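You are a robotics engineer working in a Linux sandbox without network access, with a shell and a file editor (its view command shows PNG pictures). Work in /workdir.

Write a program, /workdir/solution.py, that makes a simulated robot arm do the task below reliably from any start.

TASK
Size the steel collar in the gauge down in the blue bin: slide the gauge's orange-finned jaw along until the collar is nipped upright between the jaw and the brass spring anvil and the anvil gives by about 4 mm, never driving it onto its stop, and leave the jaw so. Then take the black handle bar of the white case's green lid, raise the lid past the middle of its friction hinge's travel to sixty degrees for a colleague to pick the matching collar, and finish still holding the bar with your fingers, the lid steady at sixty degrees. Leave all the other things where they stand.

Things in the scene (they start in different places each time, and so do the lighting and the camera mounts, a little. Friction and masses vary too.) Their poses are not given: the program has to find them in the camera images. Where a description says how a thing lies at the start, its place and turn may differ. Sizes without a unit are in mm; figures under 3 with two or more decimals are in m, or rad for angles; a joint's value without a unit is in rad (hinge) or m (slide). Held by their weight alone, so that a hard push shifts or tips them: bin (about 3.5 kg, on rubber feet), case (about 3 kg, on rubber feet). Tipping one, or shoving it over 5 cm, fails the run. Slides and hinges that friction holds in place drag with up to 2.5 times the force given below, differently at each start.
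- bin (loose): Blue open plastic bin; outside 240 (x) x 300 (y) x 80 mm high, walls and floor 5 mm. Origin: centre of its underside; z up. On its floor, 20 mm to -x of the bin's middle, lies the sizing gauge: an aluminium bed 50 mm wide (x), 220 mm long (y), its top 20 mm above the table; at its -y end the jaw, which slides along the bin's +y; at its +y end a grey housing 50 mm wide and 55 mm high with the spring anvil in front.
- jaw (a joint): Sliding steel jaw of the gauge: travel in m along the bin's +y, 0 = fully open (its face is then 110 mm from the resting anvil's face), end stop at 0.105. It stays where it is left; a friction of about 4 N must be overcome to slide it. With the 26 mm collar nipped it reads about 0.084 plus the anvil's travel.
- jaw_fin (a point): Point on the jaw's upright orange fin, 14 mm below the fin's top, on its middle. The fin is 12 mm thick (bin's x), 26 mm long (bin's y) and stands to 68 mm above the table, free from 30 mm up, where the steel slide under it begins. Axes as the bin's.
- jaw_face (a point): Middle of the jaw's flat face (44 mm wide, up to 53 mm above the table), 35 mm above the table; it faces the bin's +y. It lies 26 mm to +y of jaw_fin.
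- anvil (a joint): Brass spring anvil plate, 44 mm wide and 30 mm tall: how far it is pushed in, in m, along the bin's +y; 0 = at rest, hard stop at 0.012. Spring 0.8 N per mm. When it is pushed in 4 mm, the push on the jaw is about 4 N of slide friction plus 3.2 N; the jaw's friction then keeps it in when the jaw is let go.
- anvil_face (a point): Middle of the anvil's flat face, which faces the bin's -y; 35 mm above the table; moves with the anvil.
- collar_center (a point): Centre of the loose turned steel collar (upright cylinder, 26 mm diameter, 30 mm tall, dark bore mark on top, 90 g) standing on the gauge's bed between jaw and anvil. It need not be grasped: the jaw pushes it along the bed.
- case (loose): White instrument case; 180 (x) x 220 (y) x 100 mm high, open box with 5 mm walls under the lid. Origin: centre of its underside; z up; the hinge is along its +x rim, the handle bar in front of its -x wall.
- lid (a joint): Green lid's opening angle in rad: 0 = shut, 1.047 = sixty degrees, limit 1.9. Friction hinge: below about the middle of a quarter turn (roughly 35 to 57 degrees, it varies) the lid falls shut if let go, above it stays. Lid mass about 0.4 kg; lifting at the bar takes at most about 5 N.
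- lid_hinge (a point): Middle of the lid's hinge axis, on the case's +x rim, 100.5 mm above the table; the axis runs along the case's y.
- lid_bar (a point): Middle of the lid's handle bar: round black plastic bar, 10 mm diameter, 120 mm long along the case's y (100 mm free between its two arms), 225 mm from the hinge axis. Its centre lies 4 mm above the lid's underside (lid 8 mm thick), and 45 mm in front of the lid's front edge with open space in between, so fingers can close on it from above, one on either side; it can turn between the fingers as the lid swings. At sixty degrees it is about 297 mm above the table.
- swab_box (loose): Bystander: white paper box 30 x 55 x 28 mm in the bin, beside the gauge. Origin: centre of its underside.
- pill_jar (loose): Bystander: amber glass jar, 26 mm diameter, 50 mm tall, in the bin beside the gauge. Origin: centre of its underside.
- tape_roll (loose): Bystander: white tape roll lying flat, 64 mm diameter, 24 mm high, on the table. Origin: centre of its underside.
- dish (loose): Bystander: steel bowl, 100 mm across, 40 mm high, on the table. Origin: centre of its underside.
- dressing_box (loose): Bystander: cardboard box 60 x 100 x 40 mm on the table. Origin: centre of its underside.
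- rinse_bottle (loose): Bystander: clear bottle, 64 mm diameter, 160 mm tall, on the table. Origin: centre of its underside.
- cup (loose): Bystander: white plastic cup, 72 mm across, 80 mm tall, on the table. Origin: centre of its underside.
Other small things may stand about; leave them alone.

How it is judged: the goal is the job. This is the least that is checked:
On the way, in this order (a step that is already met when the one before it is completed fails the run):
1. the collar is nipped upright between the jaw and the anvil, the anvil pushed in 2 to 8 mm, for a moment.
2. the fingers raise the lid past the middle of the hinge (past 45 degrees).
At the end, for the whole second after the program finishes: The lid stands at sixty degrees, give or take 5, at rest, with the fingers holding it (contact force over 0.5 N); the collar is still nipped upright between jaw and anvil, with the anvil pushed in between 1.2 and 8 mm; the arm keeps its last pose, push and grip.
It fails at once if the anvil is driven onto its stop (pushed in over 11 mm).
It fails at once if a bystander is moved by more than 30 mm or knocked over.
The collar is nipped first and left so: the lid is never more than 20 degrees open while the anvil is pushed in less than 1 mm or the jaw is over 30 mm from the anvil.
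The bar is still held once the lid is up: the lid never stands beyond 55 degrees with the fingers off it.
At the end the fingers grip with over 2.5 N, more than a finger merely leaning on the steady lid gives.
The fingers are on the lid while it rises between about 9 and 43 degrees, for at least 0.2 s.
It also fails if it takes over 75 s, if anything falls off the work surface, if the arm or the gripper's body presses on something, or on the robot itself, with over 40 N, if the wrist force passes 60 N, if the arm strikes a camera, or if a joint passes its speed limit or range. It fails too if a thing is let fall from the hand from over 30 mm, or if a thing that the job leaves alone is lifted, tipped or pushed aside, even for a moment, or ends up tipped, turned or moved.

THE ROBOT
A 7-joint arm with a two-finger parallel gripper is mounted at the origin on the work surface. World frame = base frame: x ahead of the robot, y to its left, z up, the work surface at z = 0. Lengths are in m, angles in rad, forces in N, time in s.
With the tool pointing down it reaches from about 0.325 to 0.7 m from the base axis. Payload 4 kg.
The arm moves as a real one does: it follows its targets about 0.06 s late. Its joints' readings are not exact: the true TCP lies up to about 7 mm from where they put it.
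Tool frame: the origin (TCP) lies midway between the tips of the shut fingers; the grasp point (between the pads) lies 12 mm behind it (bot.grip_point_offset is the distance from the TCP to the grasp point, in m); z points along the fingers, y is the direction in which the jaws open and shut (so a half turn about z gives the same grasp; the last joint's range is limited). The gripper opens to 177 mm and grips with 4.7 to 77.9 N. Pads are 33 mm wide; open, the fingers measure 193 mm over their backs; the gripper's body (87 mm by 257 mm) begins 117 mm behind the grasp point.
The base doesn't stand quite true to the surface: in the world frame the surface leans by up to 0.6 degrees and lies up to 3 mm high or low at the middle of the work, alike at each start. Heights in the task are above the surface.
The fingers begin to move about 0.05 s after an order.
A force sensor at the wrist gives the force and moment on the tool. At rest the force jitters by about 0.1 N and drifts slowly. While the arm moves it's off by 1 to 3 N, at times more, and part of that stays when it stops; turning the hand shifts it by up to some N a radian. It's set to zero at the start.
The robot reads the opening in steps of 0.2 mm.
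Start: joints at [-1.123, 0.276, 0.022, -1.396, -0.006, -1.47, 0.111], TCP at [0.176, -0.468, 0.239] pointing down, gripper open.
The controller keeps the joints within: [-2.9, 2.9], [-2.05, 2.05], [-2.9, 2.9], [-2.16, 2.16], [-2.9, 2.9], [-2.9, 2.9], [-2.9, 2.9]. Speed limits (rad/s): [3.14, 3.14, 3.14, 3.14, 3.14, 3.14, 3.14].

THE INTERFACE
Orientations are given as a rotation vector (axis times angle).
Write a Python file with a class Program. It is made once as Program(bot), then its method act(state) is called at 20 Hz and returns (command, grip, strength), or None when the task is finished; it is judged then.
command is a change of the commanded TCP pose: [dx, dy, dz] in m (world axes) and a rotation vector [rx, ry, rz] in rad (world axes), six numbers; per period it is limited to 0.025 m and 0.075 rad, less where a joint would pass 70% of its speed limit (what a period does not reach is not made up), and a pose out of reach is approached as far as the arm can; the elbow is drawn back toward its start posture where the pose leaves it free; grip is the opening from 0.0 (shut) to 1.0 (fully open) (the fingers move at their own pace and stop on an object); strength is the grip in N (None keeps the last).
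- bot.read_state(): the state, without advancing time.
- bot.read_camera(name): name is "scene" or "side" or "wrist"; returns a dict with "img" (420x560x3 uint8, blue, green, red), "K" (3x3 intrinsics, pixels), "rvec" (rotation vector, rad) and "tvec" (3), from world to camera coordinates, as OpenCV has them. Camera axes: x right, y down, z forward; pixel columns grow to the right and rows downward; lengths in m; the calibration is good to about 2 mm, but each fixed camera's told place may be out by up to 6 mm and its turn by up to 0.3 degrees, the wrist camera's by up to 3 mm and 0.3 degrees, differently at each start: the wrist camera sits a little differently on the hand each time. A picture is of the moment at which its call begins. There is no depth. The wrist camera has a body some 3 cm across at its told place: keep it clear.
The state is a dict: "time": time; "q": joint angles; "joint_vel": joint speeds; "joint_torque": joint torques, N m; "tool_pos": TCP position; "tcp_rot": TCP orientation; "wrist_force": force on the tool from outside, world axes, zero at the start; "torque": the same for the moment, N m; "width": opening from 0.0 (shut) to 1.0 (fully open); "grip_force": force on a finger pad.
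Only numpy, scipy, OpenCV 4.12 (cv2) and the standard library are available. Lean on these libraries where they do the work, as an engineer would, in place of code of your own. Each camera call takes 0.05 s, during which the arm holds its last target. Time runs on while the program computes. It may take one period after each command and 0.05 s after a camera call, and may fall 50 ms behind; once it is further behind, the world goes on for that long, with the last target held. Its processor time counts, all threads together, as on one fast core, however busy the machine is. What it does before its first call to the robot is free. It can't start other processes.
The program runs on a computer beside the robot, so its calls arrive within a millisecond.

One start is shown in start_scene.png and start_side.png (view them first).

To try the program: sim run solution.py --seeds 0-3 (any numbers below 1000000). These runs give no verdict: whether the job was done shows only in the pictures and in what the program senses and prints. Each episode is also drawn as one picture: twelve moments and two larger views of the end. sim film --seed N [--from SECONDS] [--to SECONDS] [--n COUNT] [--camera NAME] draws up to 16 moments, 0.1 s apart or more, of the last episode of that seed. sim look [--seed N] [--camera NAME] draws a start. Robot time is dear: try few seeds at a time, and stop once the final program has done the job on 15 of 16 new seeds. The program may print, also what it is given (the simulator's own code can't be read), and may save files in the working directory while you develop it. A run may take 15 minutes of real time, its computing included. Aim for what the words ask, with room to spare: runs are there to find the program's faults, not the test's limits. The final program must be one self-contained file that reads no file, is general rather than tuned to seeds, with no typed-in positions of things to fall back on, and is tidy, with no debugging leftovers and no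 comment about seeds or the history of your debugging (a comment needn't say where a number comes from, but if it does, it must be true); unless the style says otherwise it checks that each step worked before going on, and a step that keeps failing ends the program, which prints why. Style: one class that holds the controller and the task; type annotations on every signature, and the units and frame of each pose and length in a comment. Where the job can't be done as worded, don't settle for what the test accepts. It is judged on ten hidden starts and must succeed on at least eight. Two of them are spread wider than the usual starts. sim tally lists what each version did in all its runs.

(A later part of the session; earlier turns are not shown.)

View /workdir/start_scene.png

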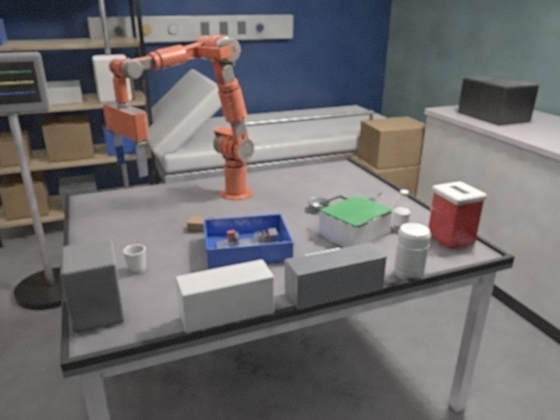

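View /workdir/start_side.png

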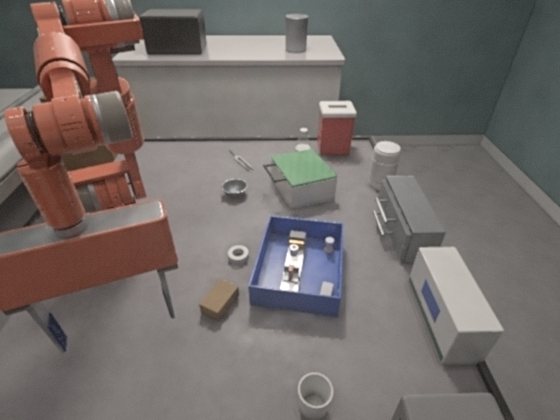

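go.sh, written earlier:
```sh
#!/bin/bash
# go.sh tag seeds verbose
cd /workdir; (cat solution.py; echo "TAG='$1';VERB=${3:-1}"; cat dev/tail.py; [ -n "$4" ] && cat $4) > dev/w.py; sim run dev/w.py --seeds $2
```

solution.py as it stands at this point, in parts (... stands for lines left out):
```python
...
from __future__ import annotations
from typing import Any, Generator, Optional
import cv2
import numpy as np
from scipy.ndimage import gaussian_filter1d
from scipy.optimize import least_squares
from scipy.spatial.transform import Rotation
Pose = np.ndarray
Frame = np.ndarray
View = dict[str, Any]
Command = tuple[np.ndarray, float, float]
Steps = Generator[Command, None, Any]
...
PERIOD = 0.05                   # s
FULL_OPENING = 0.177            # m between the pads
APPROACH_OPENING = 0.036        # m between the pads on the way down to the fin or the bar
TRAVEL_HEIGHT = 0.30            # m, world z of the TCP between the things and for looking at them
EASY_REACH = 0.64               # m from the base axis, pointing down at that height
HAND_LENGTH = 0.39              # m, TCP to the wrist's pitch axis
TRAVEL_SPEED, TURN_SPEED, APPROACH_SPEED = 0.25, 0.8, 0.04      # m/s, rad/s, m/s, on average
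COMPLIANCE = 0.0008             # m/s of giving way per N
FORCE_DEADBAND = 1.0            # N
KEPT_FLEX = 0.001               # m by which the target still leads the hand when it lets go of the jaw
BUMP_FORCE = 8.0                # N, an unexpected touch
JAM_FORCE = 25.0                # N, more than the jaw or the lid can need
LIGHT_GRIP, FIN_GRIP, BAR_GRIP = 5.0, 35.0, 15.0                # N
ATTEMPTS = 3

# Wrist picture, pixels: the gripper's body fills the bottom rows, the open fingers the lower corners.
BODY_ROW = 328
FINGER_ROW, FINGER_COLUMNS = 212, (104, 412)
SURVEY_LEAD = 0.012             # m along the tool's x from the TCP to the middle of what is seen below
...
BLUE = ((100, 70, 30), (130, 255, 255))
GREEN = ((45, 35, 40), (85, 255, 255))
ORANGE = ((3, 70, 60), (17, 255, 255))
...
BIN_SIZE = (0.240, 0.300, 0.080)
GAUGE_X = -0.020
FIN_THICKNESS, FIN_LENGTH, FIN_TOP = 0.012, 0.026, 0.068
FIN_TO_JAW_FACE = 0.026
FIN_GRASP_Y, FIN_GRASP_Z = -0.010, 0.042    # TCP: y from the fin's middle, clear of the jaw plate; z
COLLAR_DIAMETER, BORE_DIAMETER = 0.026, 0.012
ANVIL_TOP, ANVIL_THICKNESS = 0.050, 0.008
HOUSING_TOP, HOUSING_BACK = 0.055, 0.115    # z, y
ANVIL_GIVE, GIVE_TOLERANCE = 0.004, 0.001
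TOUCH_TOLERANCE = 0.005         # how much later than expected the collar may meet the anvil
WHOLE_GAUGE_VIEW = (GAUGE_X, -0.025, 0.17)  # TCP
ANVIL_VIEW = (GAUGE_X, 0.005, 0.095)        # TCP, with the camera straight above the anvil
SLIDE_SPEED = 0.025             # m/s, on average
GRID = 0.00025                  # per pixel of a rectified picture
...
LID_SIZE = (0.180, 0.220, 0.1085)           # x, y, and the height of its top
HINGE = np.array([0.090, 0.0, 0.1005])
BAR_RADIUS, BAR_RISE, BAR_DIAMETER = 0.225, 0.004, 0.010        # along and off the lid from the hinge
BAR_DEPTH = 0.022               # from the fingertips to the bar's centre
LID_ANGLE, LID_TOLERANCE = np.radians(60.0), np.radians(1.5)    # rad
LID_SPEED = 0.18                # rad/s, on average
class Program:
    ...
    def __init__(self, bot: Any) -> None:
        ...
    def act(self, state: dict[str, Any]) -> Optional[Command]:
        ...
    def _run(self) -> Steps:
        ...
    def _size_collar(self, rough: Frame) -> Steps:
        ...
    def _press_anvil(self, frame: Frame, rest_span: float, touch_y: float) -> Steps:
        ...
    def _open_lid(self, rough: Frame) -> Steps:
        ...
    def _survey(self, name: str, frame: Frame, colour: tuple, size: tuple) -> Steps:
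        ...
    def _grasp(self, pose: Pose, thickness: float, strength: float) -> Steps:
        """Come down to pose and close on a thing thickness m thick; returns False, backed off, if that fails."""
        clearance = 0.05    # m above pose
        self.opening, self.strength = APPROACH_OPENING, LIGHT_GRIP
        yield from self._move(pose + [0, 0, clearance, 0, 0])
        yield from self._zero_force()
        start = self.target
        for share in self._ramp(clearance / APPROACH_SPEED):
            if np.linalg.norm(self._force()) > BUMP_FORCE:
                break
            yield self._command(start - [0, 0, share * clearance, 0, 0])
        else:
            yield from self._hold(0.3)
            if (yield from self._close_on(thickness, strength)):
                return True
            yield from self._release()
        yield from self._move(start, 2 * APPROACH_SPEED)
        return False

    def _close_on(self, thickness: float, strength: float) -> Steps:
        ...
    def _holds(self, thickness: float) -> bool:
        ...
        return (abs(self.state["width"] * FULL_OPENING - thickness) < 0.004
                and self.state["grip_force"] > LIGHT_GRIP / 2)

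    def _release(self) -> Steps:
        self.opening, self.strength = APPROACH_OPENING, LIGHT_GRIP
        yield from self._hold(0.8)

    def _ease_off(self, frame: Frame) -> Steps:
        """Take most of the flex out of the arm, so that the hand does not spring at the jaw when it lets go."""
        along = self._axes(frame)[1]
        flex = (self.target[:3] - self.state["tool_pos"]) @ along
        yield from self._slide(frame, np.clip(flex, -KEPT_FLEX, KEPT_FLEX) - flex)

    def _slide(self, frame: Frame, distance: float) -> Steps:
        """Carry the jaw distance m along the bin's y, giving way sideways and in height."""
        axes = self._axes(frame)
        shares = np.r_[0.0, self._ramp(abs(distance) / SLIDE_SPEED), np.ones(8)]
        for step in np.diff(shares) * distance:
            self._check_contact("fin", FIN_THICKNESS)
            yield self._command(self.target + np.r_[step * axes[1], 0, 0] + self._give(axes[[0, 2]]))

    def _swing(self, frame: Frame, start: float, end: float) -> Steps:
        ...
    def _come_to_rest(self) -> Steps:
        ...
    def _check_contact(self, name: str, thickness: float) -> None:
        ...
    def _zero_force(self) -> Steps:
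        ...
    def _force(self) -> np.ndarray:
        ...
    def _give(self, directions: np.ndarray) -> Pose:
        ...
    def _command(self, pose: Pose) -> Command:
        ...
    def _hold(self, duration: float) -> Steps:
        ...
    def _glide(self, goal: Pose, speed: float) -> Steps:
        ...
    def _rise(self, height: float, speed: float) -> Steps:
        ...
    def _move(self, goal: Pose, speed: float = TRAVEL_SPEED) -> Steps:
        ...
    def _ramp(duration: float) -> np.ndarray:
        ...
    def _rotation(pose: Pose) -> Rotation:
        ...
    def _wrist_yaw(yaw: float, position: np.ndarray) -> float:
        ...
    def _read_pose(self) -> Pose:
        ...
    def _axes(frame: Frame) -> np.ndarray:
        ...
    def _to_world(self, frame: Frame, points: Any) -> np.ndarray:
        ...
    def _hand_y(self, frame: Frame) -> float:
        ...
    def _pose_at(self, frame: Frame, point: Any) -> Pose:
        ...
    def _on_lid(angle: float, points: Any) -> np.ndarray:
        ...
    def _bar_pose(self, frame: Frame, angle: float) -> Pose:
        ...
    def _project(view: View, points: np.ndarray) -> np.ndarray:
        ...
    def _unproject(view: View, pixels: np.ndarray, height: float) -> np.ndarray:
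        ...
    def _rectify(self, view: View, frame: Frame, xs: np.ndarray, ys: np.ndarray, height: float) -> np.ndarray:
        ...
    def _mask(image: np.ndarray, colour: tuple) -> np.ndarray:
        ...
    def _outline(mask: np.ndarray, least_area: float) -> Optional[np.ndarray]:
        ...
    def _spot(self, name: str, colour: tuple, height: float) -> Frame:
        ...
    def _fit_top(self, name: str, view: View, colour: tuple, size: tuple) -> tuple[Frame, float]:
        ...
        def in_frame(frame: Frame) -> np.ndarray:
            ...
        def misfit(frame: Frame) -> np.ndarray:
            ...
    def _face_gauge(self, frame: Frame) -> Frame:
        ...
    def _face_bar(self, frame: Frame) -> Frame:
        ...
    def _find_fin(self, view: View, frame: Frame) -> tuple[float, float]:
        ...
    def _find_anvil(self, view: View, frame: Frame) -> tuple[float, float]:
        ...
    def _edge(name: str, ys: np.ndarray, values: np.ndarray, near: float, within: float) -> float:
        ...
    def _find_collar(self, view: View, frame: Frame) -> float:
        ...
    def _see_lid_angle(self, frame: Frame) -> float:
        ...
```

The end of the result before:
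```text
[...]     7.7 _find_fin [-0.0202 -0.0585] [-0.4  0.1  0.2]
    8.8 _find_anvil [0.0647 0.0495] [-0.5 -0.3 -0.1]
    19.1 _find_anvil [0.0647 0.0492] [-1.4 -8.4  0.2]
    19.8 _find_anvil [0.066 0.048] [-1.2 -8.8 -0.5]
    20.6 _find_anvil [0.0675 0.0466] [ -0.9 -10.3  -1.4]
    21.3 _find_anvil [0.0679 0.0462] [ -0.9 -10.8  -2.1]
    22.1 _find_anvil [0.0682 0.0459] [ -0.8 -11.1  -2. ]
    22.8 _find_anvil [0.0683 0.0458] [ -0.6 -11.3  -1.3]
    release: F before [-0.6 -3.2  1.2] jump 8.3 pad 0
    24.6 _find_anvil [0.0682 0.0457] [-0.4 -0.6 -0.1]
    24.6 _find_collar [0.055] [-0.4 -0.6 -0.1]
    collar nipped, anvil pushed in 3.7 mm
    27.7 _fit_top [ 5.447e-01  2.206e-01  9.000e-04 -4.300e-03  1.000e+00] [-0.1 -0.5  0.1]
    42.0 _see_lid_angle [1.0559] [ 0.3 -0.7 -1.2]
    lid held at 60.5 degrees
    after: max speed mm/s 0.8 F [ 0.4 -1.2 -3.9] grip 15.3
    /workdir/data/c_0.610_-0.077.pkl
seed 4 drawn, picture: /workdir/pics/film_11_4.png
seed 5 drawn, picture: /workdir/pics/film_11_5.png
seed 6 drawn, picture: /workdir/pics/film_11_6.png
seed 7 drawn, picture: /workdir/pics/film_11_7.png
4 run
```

```bash
cd /workdir; python3 - <<'E'
import pickle,numpy as np
np.set_printoptions(precision=1,suppress=True,linewidth=190)
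for f,a,b in(('data/c_0.539_0.319.pkl',21.2,23.7),('data/c_0.474_-0.098.pkl',20.5,23)):
  log=pickle.load(open(f,'rb'))[1];q0=None
  for l in log:
    if a<l['time']<b:
        q0=l['q'] if q0 is None else q0
        print(f"{l['time']:.2f}",l['tool_pos']*1e3,(l['target'][:3]-l['tool_pos'])*1e3,l['F'],round(l['width']*177,1),round(l['grip_force'],1),(l['q']-q0)*1e3,l['joint_torque'])
E
```

```text
21.25 [517.  320.7  40. ] [-0.9  9.3 -0.4] [-1.  -8.4  1. ] 11.7 35.0 [0. 0. 0. 0. 0. 0. 0.] [  6.3 -25.    2.5  16.8   0.1   0.9   0.1]
21.30 [517.  320.7  40. ] [-0.9  8.8 -0.4] [-1.  -8.4  0.9] 11.7 35.0 [ 0. -0.  0.  0. -0. -0.  0.] [  6.3 -24.9   2.5  16.8   0.1   0.9   0.1]
21.40 [517.  320.7  40. ] [-0.9  7.7 -0.4] [-1.  -8.4  0.9] 11.7 35.0 [ 0. -0.  0. -0. -0.  0.  0.] [  5.5 -26.1   2.3  16.1   0.2   0.9   0.1]
21.45 [517.  320.7  40. ] [-0.9  6.1 -0.4] [-0.9 -8.5  0.9] 11.7 35.0 [ 0.  0. -0. -0. -0.  0.  0.] [  3.  -29.5   1.8  13.7   0.3   1.2  -0.1]
21.50 [517.  320.7  40. ] [-1.   4.2 -0.4] [-1.2 -8.1  1. ] 11.7 35.0 [-0. -0.  0.  0.  0. -0. -0.] [  1.  -34.4   0.9  10.    0.5   1.7  -0.2]
21.55 [517.  320.7  39.9] [-1.   2.6 -0.3] [-1.6 -4.9  3.6] 11.7 35.0 [-0.5 -0.2  0.2 -0.4  0.3  0.5 -0.6] [ -0.3 -39.6  -0.    8.2   0.7   2.1  -0.2]
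21.60 [517.  320.6  39.9] [-1.   1.5 -0. ] [-1.1 -4.1  5.3] 11.7 35.0 [-1.5 -1.   0.2 -1.9  1.8  2.3 -1.9] [ -0.6 -37.9  -0.9   7.4   0.6   1.7  -0.2]
21.65 [517.  320.7  39.9] [-1.   1.1  0.1] [ 0.1 -2.8  4.8] 11.7 35.0 [-2.6 -2.4  0.3 -4.1  3.8  5.2 -3.7] [ -0.7 -37.9  -0.4   7.1   0.6   1.3  -0.2]
21.70 [517.  320.7  39.9] [-1.   1.1  0.2] [ 0.7 -2.1  3.5] 11.7 35.0 [-3.7 -3.9  0.5 -6.5  5.1  8.  -5. ] [ -0.5 -38.2   0.4   7.1   0.5   0.9  -0.2]
21.75 [517.  320.7  39.9] [-1.   1.1  0.3] [ 1.3 -1.9  2.6] 11.7 35.0 [-4.3 -4.8  1.3 -8.1  4.7  9.6 -4.4] [ -0.6 -38.9   1.3   7.2   0.6   0.7  -0.2]
21.80 [517.  320.7  39.9] [-0.9  1.1  0.3] [ 1.6 -2.   2.2] 11.7 35.0 [-4.6 -5.4  2.2 -9.2  3.7 10.6 -4.2] [ -0.7 -39.5   2.    7.3   0.7   0.7  -0.2]
21.85 [517.  320.7  39.9] [-0.9  1.1  0.3] [ 1.6 -2.   1.4] 11.7 35.0 [ -4.9  -5.9   3.  -10.    2.8  11.3  -4.3] [ -0.7 -40.    1.9   7.5   0.7   0.7  -0.3]
21.90 [517.  320.7  39.9] [-0.9  1.1  0.3] [ 2.  -2.1  0.8] 11.7 35.0 [ -5.3  -6.4   3.3 -10.7   3.   12.   -4.7] [ -0.5 -40.4   2.    7.6   0.7   0.7  -0.3]
21.95 [517.  320.7  39.9] [-0.8  1.1  0.3] [ 1.9 -2.3  0.4] 11.7 35.0 [ -5.6  -6.7   3.5 -11.2   3.1  12.6  -5. ] [ -0.5 -40.8   2.    7.8   0.7   0.6  -0.3]
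22.00 [517.  320.7  39.9] [-0.8  1.1  0.3] [ 2.3 -2.2 -0.3] 11.7 35.0 [ -5.9  -7.    3.6 -11.6   3.5  13.1  -5.4] [ -0.4 -41.2   2.1   7.9   0.7   0.5  -0.3]
22.05 [517.  320.7  39.9] [-0.7  1.1  0.3] [ 2.4 -2.  -0.8] 11.7 35.0 [ -6.2  -7.1   3.7 -11.9   3.8  13.4  -5.7] [ -0.4 -41.6   2.1   8.1   0.7   0.3  -0.3]
22.10 [517.  320.7  39.9] [-0.8  1.1  0.3] [ 2.3 -2.2 -1.5] 11.7 35.0 [ -6.5  -7.3   3.8 -12.    4.   13.6  -5.9] [ -0.3 -42.    2.1   8.3   0.7   0.   -0.3]
22.15 [517.  320.7  39.9] [-0.7  1.   0.3] [ 2.5 -2.1 -2. ] 11.9 5.0 [ -6.6  -7.4   4.  -12.1   4.1  13.6  -6.4] [ -0.4 -42.4   2.    8.4   0.8  -0.2  -0.2]
22.20 [515.4 323.2  40. ] [ 0.9 -1.4  0.2] [ 2.1 -0.6 -0.5] 16.3 0.0 [ -6.8  -8.    6.4 -11.9   8.7  13.4  -8.1] [ -0.2 -39.9   1.9   8.3   0.1  -0.4  -0.2]
22.25 [513.4 326.6  39.9] [ 2.9 -4.9  0.3] [ 1.1  0.9 -1.4] 24.2 0.0 [ -4.1  -8.2   9.6 -12.1   9.8  13.7  -8.8] [ -0.4 -41.5   0.6   8.3  -0.1  -0.6  -0.2]
22.30 [511.1 327.6  40. ] [ 5.2 -5.9  0.2] [-1.9 -0.4 -0.2] 31.8 0.0 [ -2.4  -8.6  11.1 -11.9  10.7   9.6  -7.7] [ -1.2 -40.2  -1.6   8.3  -0.6  -0.5  -0.2]
22.35 [511.7 326.9  40. ] [ 4.6 -5.1  0.2] [ 0.9  0.7 -0.6] 34.5 0.0 [ -3.9  -8.7  11.  -12.1  10.7  10.2  -7.7] [ -0.9 -41.   -0.5   8.6  -0.4  -0.5  -0.2]
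22.40 [513.2 326.9  40.1] [ 3.1 -5.1  0.1] [ 1.5 -0.2  0.5] 35.4 0.0 [ -5.3  -8.8  10.9 -12.2  10.7  13.3  -7.7] [ -0.9 -40.4  -0.5   8.6  -0.4  -0.5  -0.2]
22.45 [513.3 326.3  40.1] [ 3.  -4.5  0.1] [ 0.1  0.9 -0.5] 35.8 0.0 [ -6.3  -8.8  10.9 -12.2  10.7  12.8  -7.7] [ -0.9 -40.7  -0.6   8.6  -0.4  -0.5  -0.2]
22.50 [513.1 326.2  40.1] [ 3.2 -4.5  0.1] [ 0.4  0.2 -0.3] 36.0 0.0 [ -6.2  -8.8  10.9 -12.2  10.7  12.3  -7.7] [ -0.8 -40.7  -0.6   8.6  -0.4  -0.5  -0.2]
22.55 [513.  326.7  40.1] [ 3.3 -4.9  0.1] [ 0.5  0.2 -0.1] 36.0 0.0 [ -5.4  -8.8  11.  -12.2  10.7  12.6  -7.7] [ -1.  -40.6  -1.6   8.6  -0.7  -0.6  -0.1]
22.60 [512.7 327.2  40.1] [ 3.6 -5.4  0.1] [ 0.5 -0.  -0.3] 36.0 0.0 [ -4.5  -8.8  10.9 -12.2  10.7  12.7  -7.7] [ -1.5 -40.6  -3.2   8.7  -1.1  -0.7  -0.1]
22.65 [512.4 327.6  40.1] [ 3.9 -5.9  0.1] [ 0.2  0.4 -0.1] 36.0 0.0 [ -3.4  -8.8  10.8 -12.2  10.7  12.7  -7.7] [ -2.2 -40.5  -3.9   8.8  -1.6  -0.8  -0.1]
22.70 [512.3 327.8  40.2] [ 4.  -6.1  0.1] [-0.5  1.2 -0. ] 36.0 0.0 [ -2.5  -8.9  10.4 -12.2  10.4  12.8  -7.7] [ -3.2 -40.5  -5.3   8.9  -1.8  -0.8  -0.1]
22.75 [513.1 326.6  40.2] [ 3.2 -4.8 -0. ] [-0.7  0.6  0.6] 36.0 0.0 [ -3.   -8.8   9.2 -12.2   9.2  12.8  -7.7] [ -2.3 -40.4  -3.8   8.9  -1.5  -0.8  -0. ]
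22.80 [513.8 325.1  40.4] [ 2.5 -3.4 -0.2] [-0.4  0.3  0.8] 36.0 0.0 [ -3.7  -8.8   7.8 -12.2   8.1  12.2  -7.7] [ -2.  -40.3  -3.6   9.   -1.5  -0.8  -0. ]
22.85 [514.3 324.   40.5] [ 2.  -2.3 -0.2] [-0.2 -0.3 -0.3] 36.0 0.0 [ -4.3  -8.8   6.9 -12.2   7.5  12.   -7.7] [ -2.  -40.3  -3.7   9.1  -1.5  -0.8   0. ]
22.90 [514.7 323.3  40.5] [ 1.6 -1.5  0.4] [ 0.9 -0.2  0.1] 36.0 0.0 [ -4.9  -8.8   6.2 -12.2   7.1  11.7  -7.7] [ -2.1 -40.2  -3.8   9.2  -1.5  -0.8   0.1]
23.00 [515.2 322.1  40.6] [ 1.1 -0.3  2.5] [ 0.5  0.4 -0.1] 36.0 0.0 [ -5.7  -8.8   5.4 -12.2   6.4  11.1  -7.7] [ -2.1 -41.1  -3.8  10.1  -1.5  -0.8   0.1]
23.05 [514.9 321.3  40.9] [1.4 0.4 5.6] [0.6 0.4 0. ] 36.0 0.0 [ -6.1  -9.4   5.3 -12.2   6.2   9.1  -7.7] [ -2.1 -42.5  -3.9  13.1  -1.5  -0.9   0.1]
23.10 [514.  320.3  42.2] [2.3 1.5 8.8] [-0.3  0.3 -1.2] 36.0 0.0 [ -6.5 -11.2   5.3 -11.7   6.2   4.   -7.7] [ -2.2 -43.1  -3.6  15.4  -1.6  -0.7   0.2]
23.15 [513.6 319.6  45.4] [ 2.7  2.2 11. ] [ 0.2 -0.  -1.3] 36.0 0.0 [ -6.9 -14.4   5.3  -8.1   6.2  -4.4  -7.7] [ -2.2 -43.   -3.   15.3  -1.7  -0.7   0.2]
23.20 [514.2 319.4  50.2] [ 2.1  2.4 12. ] [ 0.1  1.7 -1. ] 36.0 0.0 [ -7.3 -18.9   5.3  -2.    6.1 -14.2  -7.5] [ -2.3 -42.   -2.1  14.8  -1.6  -0.8   0.1]
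23.25 [515.2 319.4  56.1] [ 1.1  2.4 12.2] [0.3 0.8 0.1] 36.0 0.0 [ -7.8 -24.3   5.3   5.5   5.7 -25.   -7.5] [ -2.2 -41.1  -1.   14.6  -1.6  -0.8   0.2]
23.30 [516.1 319.3  62.4] [ 0.2  2.4 11.7] [ 0.4  1.3 -0.1] 36.0 0.0 [ -8.3 -30.1   5.3  13.7   5.6 -37.3  -7.4] [ -2.3 -40.5   0.5  14.4  -1.6  -0.9   0.2]
23.35 [516.5 319.1  68.8] [-0.2  2.7 10.6] [1.4 1.5 0.1] 36.0 0.0 [ -8.9 -35.8   5.7  22.2   5.3 -50.8  -7.4] [ -2.  -39.7   0.7  14.4  -1.5  -0.8   0.2]
23.40 [516.8 319.2  74.9] [-0.5  2.5  9.1] [ 0.5 -0.2 -0.5] 36.0 0.0 [ -9.6 -41.1   6.7  30.4   5.2 -63.8  -7.3] [ -2.  -39.2   0.7  14.3  -1.5  -0.8   0.2]
23.45 [516.8 319.6  80.3] [-0.5  2.2  7. ] [0.6 0.4 0.2] 36.0 0.0 [-10.  -45.9   8.   38.1   5.1 -75.7  -7.3] [ -2.2 -38.7   0.6  14.2  -1.5  -0.8   0.1]
23.50 [516.7 320.   84.9] [-0.4  1.8  4.6] [0.2 0.2 0.4] 36.0 0.0 [-10.2 -49.7   9.1  44.7   5.  -85.7  -7.2] [ -2.4 -38.2   0.5  14.1  -1.5  -0.8   0.2]
23.55 [516.6 320.3  88.3] [-0.3  1.4  1.9] [ 0.2  0.8 -0.1] 36.0 0.0 [-10.4 -52.5  10.1  49.7   4.9 -93.4  -7.1] [ -2.4 -37.9   0.6  13.9  -1.5  -0.8   0.1]
23.60 [516.6 320.4  90.4] [-0.3  1.3  1.6] [ 0.2  0.1 -0. ] 36.0 0.0 [-10.6 -54.1  10.7  52.8   4.8 -98.2  -7.1] [ -2.3 -37.7   0.6  13.9  -1.5  -0.8   0.1]
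23.65 [516.4 320.4  91.3] [-0.1  1.3  6. ] [ 0.1  0.1 -0.7] 36.0 0.0 [ -10.8  -54.7   11.3   54.4    4.8 -101.    -7. ] [ -2.2 -40.1   0.5  14.8  -1.6  -0.8   0.2]
20.55 [465.8 -89.5  40.5] [ 3.   9.9 -1.6] [ -3.8 -11.1   0.9] 11.7 35.1 [0. 0. 0. 0. 0. 0. 0.] [  7.5 -17.3   1.5  14.8   3.2   0.3   0.5]
20.65 [465.7 -89.5  40.5] [ 2.7  8.9 -1.6] [ -3.5 -11.1   0.9] 11.7 35.1 [ 0.1  0.  -0.2  0.   0.1  0.  -0. ] [  6.4 -17.4   1.4  14.7   3.2   0.3   0.4]
20.70 [465.7 -89.5  40.5] [ 2.2  7.4 -1.6] [ -3.3 -11.    0.5] 11.7 35.1 [ 0.1  0.  -0.3  0.   0.4  0.  -0.1] [  3.  -18.1   1.3  14.3   3.2   0.3   0.2]
20.75 [465.7 -89.5  40.5] [ 1.5  5.6 -1.6] [ -2.8 -10.1   0.3] 11.7 35.1 [-0.2  0.  -0.5  0.1  1.1  0.1 -2. ] [  1.5 -19.    0.7  13.6   2.8   0.4   0.2]
20.80 [465.7 -89.5  40.5] [ 0.9  4.  -1.6] [-2.5 -7.6  0.8] 11.7 35.0 [-1.7 -0.  -0.5  0.2  3.1  0.3 -5.1] [  0.6 -20.   -0.3  12.8   2.1   0.5   0.1]
20.85 [465.7 -89.6  40.4] [ 0.5  2.6 -1.5] [-0.9 -4.9  2.1] 11.7 35.0 [-3.6 -0.1 -0.4  0.4  5.5  0.3 -8.8] [ -0.4 -21.   -1.3  12.    1.3   0.6   0.1]
20.90 [465.7 -89.6  40.4] [ 0.1  1.6 -1.3] [-0.7 -3.4  3.4] 11.7 35.0 [ -5.8  -0.1   0.2   0.5   7.8   0.4 -12.6] [ -0.9 -21.1  -1.7  11.6   0.8   0.7   0.1]
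20.95 [465.7 -89.7  40.3] [-0.   1.3 -1.1] [-0.8 -3.1  5.8] 11.7 35.0 [ -7.9  -0.2   1.3   0.6   9.    0.3 -15.7] [ -1.  -19.9  -1.3  11.9   0.8   0.5   0. ]
21.00 [465.8 -89.7  40.3] [-0.   1.3 -0.8] [-1.8 -2.6  6.6] 11.7 35.0 [ -9.4  -0.2   2.    0.7  10.    0.2 -18. ] [ -1.  -19.2  -1.   11.9   0.7   0.2  -0. ]
21.05 [465.8 -89.7  40.3] [-0.1  1.3 -0.6] [-2.3 -2.3  6.9] 11.7 35.0 [-10.   -0.2   2.4   0.9  10.5   0.2 -18.9] [ -1.1 -19.9  -1.   12.2   0.7   0.   -0. ]
21.10 [465.8 -89.7  40.3] [-0.1  1.3 -0.4] [-2.1 -2.4  6.1] 11.7 35.0 [-10.1  -0.2   2.4   0.9  10.5   0.1 -19. ] [ -1.  -20.7  -1.1  12.4   0.7  -0.1  -0.1]
21.15 [465.8 -89.7  40.3] [-0.1  1.3 -0.3] [-1.6 -2.9  4.9] 11.7 35.0 [-10.1  -0.2   2.4   1.1  10.6  -0.2 -19.1] [ -0.8 -21.4  -1.1  12.5   0.7  -0.2  -0.1]
21.20 [465.8 -89.7  40.4] [-0.1  1.3 -0.2] [-0.9 -3.3  3.1] 11.7 35.0 [-10.1  -0.1   2.4   1.3  10.5  -0.5 -19.2] [ -1.2 -20.6  -0.8  12.7   0.9  -0.4  -0.1]
21.25 [465.8 -89.6  40.4] [-0.1  1.3 -0.2] [-0.3 -3.6  1.2] 11.7 35.0 [-10.2  -0.    2.5   1.5  10.6  -0.9 -19.4] [ -0.9 -19.7  -0.6  13.    0.9  -0.6  -0.1]
21.30 [465.8 -89.6  40.4] [-0.1  1.3 -0.2] [ 0.2 -3.7 -0.6] 11.7 35.0 [-10.5   0.1   2.6   1.8  11.   -1.1 -19.7] [ -0.8 -18.7  -0.4  13.2   0.9  -0.8  -0.1]
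21.35 [465.8 -89.6  40.4] [-0.1  1.2 -0.3] [ 0.  -3.5 -1.4] 11.7 35.0 [-10.7   0.1   2.6   1.9  11.3  -1.3 -20. ] [ -0.8 -17.6  -0.1  13.5   0.9  -0.8  -0.1]
21.40 [465.8 -89.6  40.4] [-0.1  1.2 -0.3] [ 0.1 -3.5 -1.4] 11.7 35.0 [-10.9   0.2   2.7   2.   11.5  -1.5 -20.2] [ -0.8 -17.7   0.   13.6   0.9  -0.8  -0.1]
21.45 [465.8 -89.6  40.4] [-0.1  1.2 -0.3] [-0.1 -3.5 -1. ] 11.9 5.0 [-11.1   0.4   2.7   2.4  11.7  -1.9 -20.2] [ -0.8 -17.5   0.2  13.4   0.9  -0.8  -0.1]
21.50 [466.  -86.8  40.3] [-0.3 -1.6 -0.1] [-1.3 -1.7  0.9] 16.3 0.0 [-11.3   0.3   5.4   3.   16.5  -3.4 -14.1] [ -1.1 -16.1   0.3  12.9   0.3  -0.7  -0.2]
21.55 [467.  -83.7  40. ] [-1.3 -4.6  0.1] [-2.2  1.5  0. ] 24.2 1.5 [ -7.2   0.7   7.2   3.2  17.5  -2.4 -11.9] [ -1.5 -17.1  -0.7  13.3  -0.1  -0.8  -0.2]
21.60 [468.4 -85.   40.3] [-2.6 -3.4 -0.2] [ 1.1 -0.8  0.7] 31.6 0.0 [ -9.7   0.7   7.2   4.2  17.7   0.2 -23.2] [ -2.  -16.1  -0.4  12.3  -0.1  -1.   -0.1]
21.65 [466.9 -86.2  40.1] [-1.2 -2.2  0. ] [-0.8 -1.7  0. ] 34.5 0.0 [-11.8   1.1   6.7   4.1  17.6  -2.5 -22.3] [ -0.4 -17.4  -1.   12.2  -0.4  -0.7  -0.1]
21.70 [466.1 -85.3  40. ] [-0.4 -3.1  0.1] [-0.6 -0.7  0.1] 35.4 0.0 [-10.9   1.3   7.3   4.1  17.7  -4.9 -22.2] [ -1.8 -16.8  -1.9  12.1  -0.8  -0.7  -0. ]
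21.75 [466.1 -84.4  39.9] [-0.4 -4.   0.2] [-0.2 -0.6  0.7] 35.8 0.0 [ -9.    1.5   7.3   4.2  17.7  -5.5 -22.2] [ -1.7 -16.8  -2.9  12.   -1.2  -0.7   0. ]
21.80 [466.2 -83.9  39.9] [-0.5 -4.5  0.3] [0.4 1.6 0.7] 36.0 0.0 [ -8.1   1.6   7.4   4.2  17.8  -5.3 -22.2] [ -1.7 -16.8  -3.9  11.9  -1.7  -0.7   0.1]
21.85 [466.2 -85.   39.9] [-0.5 -3.4  0.3] [ 0.4 -0.1  0.3] 36.0 0.0 [ -9.    1.8   6.8   4.2  16.7  -5.  -22.2] [ -1.7 -17.   -3.5  11.8  -1.4  -0.7   0.1]
21.90 [466.  -85.8  39.9] [-0.3 -2.6  0.2] [-0.3  0.4  0.6] 36.0 0.0 [ -9.4   1.8   6.1   4.2  15.8  -5.  -22.2] [ -1.6 -16.9  -3.5  11.7  -1.4  -0.7   0.2]
21.95 [465.9 -86.2  40. ] [-0.2 -2.1  0.2] [ 0.  -0.3  0.2] 36.0 0.0 [ -9.3   1.9   5.6   4.2  15.1  -5.  -22. ] [ -1.7 -16.9  -3.6  11.6  -1.4  -0.7   0.1]
22.00 [465.9 -86.6  40. ] [-0.2 -1.8  0.1] [-0.2 -0.3  0.4] 36.0 0.0 [ -9.2   1.9   5.1   4.2  14.6  -5.  -21.8] [ -2.3 -16.9  -3.7  11.5  -1.4  -0.6   0.1]
22.05 [465.8 -86.9  40. ] [-0.1 -1.5  0.1] [ 0.  -0.1  0.6] 36.0 0.0 [ -9.1   2.    4.6   4.2  14.2  -5.  -21.7] [ -2.2 -16.9  -3.7  11.4  -1.4  -0.6   0.2]
22.10 [465.7 -87.1  40. ] [-0.  -1.3  0.1] [ 0.2 -0.   0.3] 36.0 0.0 [ -8.9   2.    4.3   4.2  13.9  -5.  -21.6] [ -2.2 -16.9  -3.7  11.3  -1.4  -0.5   0.1]
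22.15 [465.7 -87.2  40. ] [-0.  -1.2  0.1] [-0.1  0.7  0.7] 36.0 0.0 [ -8.9   2.    4.1   4.2  13.7  -5.  -21.4] [ -2.5 -16.8  -3.9  11.2  -1.5  -0.5   0.2]
22.20 [465.7 -87.7  40.1] [ 0.1 -0.7  0.8] [ 0.2 -0.   0.3] 36.0 0.0 [ -9.3   2.    3.8   4.2  13.5  -5.  -21.4] [ -2.1 -16.9  -3.7  11.1  -1.4  -0.4   0.2]
22.30 [465.6 -88.3  40.1] [ 0.2 -0.1  2.9] [-0.   0.6  0.3] 36.0 0.0 [-10.1   2.    3.4   4.2  13.1  -5.  -21.3] [ -2.1 -19.6  -3.7  11.8  -1.4  -0.7   0.2]
22.35 [465.4 -88.6  40.1] [0.3 0.2 6.3] [-0.1  0.4  0.4] 36.0 0.0 [-10.4   2.    3.3   4.3  12.9  -5.5 -21.1] [ -2.2 -28.3  -3.7  13.4  -1.5  -0.8   0.1]
22.40 [464.9 -88.7  40.9] [ 0.9  0.3 10. ] [-0.2  0.6 -0.2] 36.0 0.0 [-10.7   1.5   3.3   6.2  12.8  -9.9 -21. ] [ -2.  -34.2  -3.9  14.   -1.5  -0.8   0.2]
22.45 [464.4 -88.8  43.8] [ 1.3  0.4 12.5] [-1.3  0.2 -0.6] 36.0 0.0 [-10.9  -2.1   3.3  10.1  12.4 -18.9 -20.6] [ -2.  -33.   -4.   13.9  -1.5  -0.8   0.2]
22.50 [464.5 -88.9  48.5] [ 1.2  0.5 13.6] [-1.3 -1.2 -0.2] 36.0 0.0 [-11.   -8.1   3.3  16.   11.9 -30.7 -20.3] [ -2.1 -31.9  -4.   13.6  -1.5  -0.8   0.1]
22.55 [464.8 -89.   54.3] [ 0.9  0.6 13.9] [-0.2 -2.3 -0.1] 36.0 0.0 [-11.  -15.7   3.2  23.1  11.2 -44.5 -19.8] [ -2.1 -30.9  -4.   13.5  -1.5  -0.8   0.2]
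22.60 [465.2 -89.1  60.6] [ 0.5  0.7 13.4] [-0.4 -0.8  0.8] 36.0 0.0 [-11.  -23.9   3.2  30.9  10.6 -59.3 -19.3] [ -2.2 -29.9  -3.9  13.4  -1.5  -0.8   0.2]
22.65 [465.5 -89.2  67. ] [ 0.2  0.8 12.3] [0.4 0.1 1.4] 36.0 0.0 [-11.  -32.1   3.2  39.   10.  -74.5 -18.8] [ -2.2 -29.1  -3.7  13.3  -1.5  -0.8   0.2]
22.70 [465.6 -89.3  73.2] [ 0.1  0.9 10.7] [-0.2  1.4  1.2] 36.0 0.0 [-11.1 -39.6   3.2  47.    9.4 -89.4 -18.3] [ -2.2 -28.6  -3.4  13.3  -1.5  -0.8   0.2]
22.75 [465.7 -89.4  78.8] [0.  1.  8.5] [ 0.7 -0.1  0.9] 36.0 0.0 [ -11.3  -46.5    3.2   54.4    8.9 -103.   -17.9] [ -2.2 -27.9  -3.   13.3  -1.5  -0.8   0.2]
22.80 [465.7 -89.5  83.5] [-0.   1.1  5.9] [-0.3  0.1  0.7] 36.0 0.0 [ -11.4  -52.1    3.2   60.8    8.4 -114.6  -17.5] [ -2.2 -27.4  -2.6  13.2  -1.5  -0.8   0.2]
22.85 [465.7 -89.6  87.1] [-0.   1.2  3.1] [-0.8 -0.1  0.8] 36.0 0.0 [ -11.5  -56.3    3.2   65.7    8.1 -123.4  -17.1] [ -2.2 -27.   -2.3  13.1  -1.5  -0.8   0.2]
22.90 [465.7 -89.7  89.3] [0.  1.3 2.6] [-0.9  0.4  1.1] 36.0 0.0 [ -11.7  -58.9    3.2   68.7    7.8 -128.9  -16.9] [ -2.2 -26.7  -1.9  13.1  -1.5  -0.8   0.2]
22.95 [465.5 -89.8  90.3] [0.3 1.4 6.9] [-0.6  0.4 -0.3] 36.0 0.0 [ -11.8  -60.     3.2   70.2    7.8 -132.   -16.8] [ -2.2 -29.6  -1.5  14.   -1.5  -0.8   0.2]
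```

```bash
cd /workdir; python3 - <<'E'
exec(open('dev/ed.py').read())
between("    def _ease_off","    def _slide",'''    def _ease_off(self, frame: Frame) -> Steps:
        """Take the strain out of the arm, so that the hand does not spring at the jaw when it lets go."""
        flex = (self.target[:3] - self.state["tool_pos"]) @ self._axes(frame)[1]
        yield from self._slide(frame, -flex)
        for _ in range(30):
            yield self._command(self.target + self._give(np.eye(3)))

''')
between("KEPT_FLEX =","BUMP_FORCE","")
save()
E
dev/go.sh d 8-13 0 dev/after.py
```

```text
seed 8: ran (45.35 s)
  peaks (forces smoothed over 0.04 s; joint_speed as a share of its limit): {'wrist_N': 11.3, 'joint_speed': 0.45}
  printed:
    release: F before [ 1.4 -1.   3.7] jump 2.9 pad 0
    collar nipped, anvil pushed in 3.8 mm
    lid held at 58.8 degrees
    after: max speed mm/s 0.9 F [-0.9 -3.3 -8.7] grip 15.0
    /workdir/data/d_0.567_0.230.pkl
seed 9: ran (45.7 s)
  peaks (forces smoothed over 0.04 s; joint_speed as a share of its limit): {'wrist_N': 11.1, 'joint_speed': 0.46}
  printed:
    release: F before [-0.9 -2.1 -1.7] jump 5.4 pad 0
    collar nipped, anvil pushed in 3.9 mm
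    lid held at 59.3 degrees
    after: max speed mm/s 1.0 F [-6.7  0.   3.7] grip 15.0
    /workdir/data/d_0.659_-0.224.pkl
seed 10: ran (44.34 s, 0.09 s of it while the program computed)
  peaks (forces smoothed over 0.04 s; joint_speed as a share of its limit): {'wrist_N': 12.0, 'joint_speed': 0.42}
  printed:
    release: F before [-1.6 -0.7  1. ] jump 2.4 pad 0
    collar nipped, anvil pushed in 4.0 mm
    lid held at 59.8 degrees
    after: max speed mm/s 0.7 F [-3.3 -0.9  0. ] grip 15.1
    /workdir/data/d_0.588_0.298.pkl
seed 11: ran (45.85 s)
  peaks (forces smoothed over 0.04 s; joint_speed as a share of its limit): {'wrist_N': 13.33, 'joint_speed': 0.47}
  printed:
    release: F before [ 1.1 -1.7  4.6] jump 7.2 pad 0
    collar nipped, anvil pushed in 3.9 mm
    lid held at 59.8 degrees
    after: max speed mm/s 0.9 F [-6.6  2.8  3. ] grip 15.1
    /workdir/data/d_0.517_0.345.pkl
seed 12: ran (44.35 s)
  peaks (forces smoothed over 0.04 s; joint_speed as a share of its limit): {'wrist_N': 9.39, 'joint_speed': 0.45}
  printed:
    release: F before [-3.8 -1.7 -0.3] jump 6.2 pad 0
    collar nipped, anvil pushed in 3.6 mm
    lid held at 59.5 degrees
    after: max speed mm/s 0.6 F [-6.8 -0.6  2.6] grip 15.0
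    /workdir/data/d_0.544_-0.100.pkl
seed 13: ran (44.15 s)
  peaks (forces smoothed over 0.04 s; joint_speed as a share of its limit): {'wrist_N': 12.29, 'joint_speed': 0.42}
  printed:
    release: F before [-0.9 -1.2 -2. ] jump 1.6 pad 0
    collar nipped, anvil pushed in 3.6 mm
    lid held at 59.3 degrees
    after: max speed mm/s 0.8 F [-5.2  2.7  2.5] grip 15.0
    /workdir/data/d_0.542_-0.158.pkl
seed 8 drawn, picture: /workdir/pics/film_17_8.png
seed 9 drawn, picture: /workdir/pics/film_17_9.png
seed 10 drawn, picture: /workdir/pics/film_17_10.png
seed 11 drawn, picture: /workdir/pics/film_17_11.png
seed 12 drawn, picture: /workdir/pics/film_17_12.png
seed 13 drawn, picture: /workdir/pics/film_17_13.png
6 run
```

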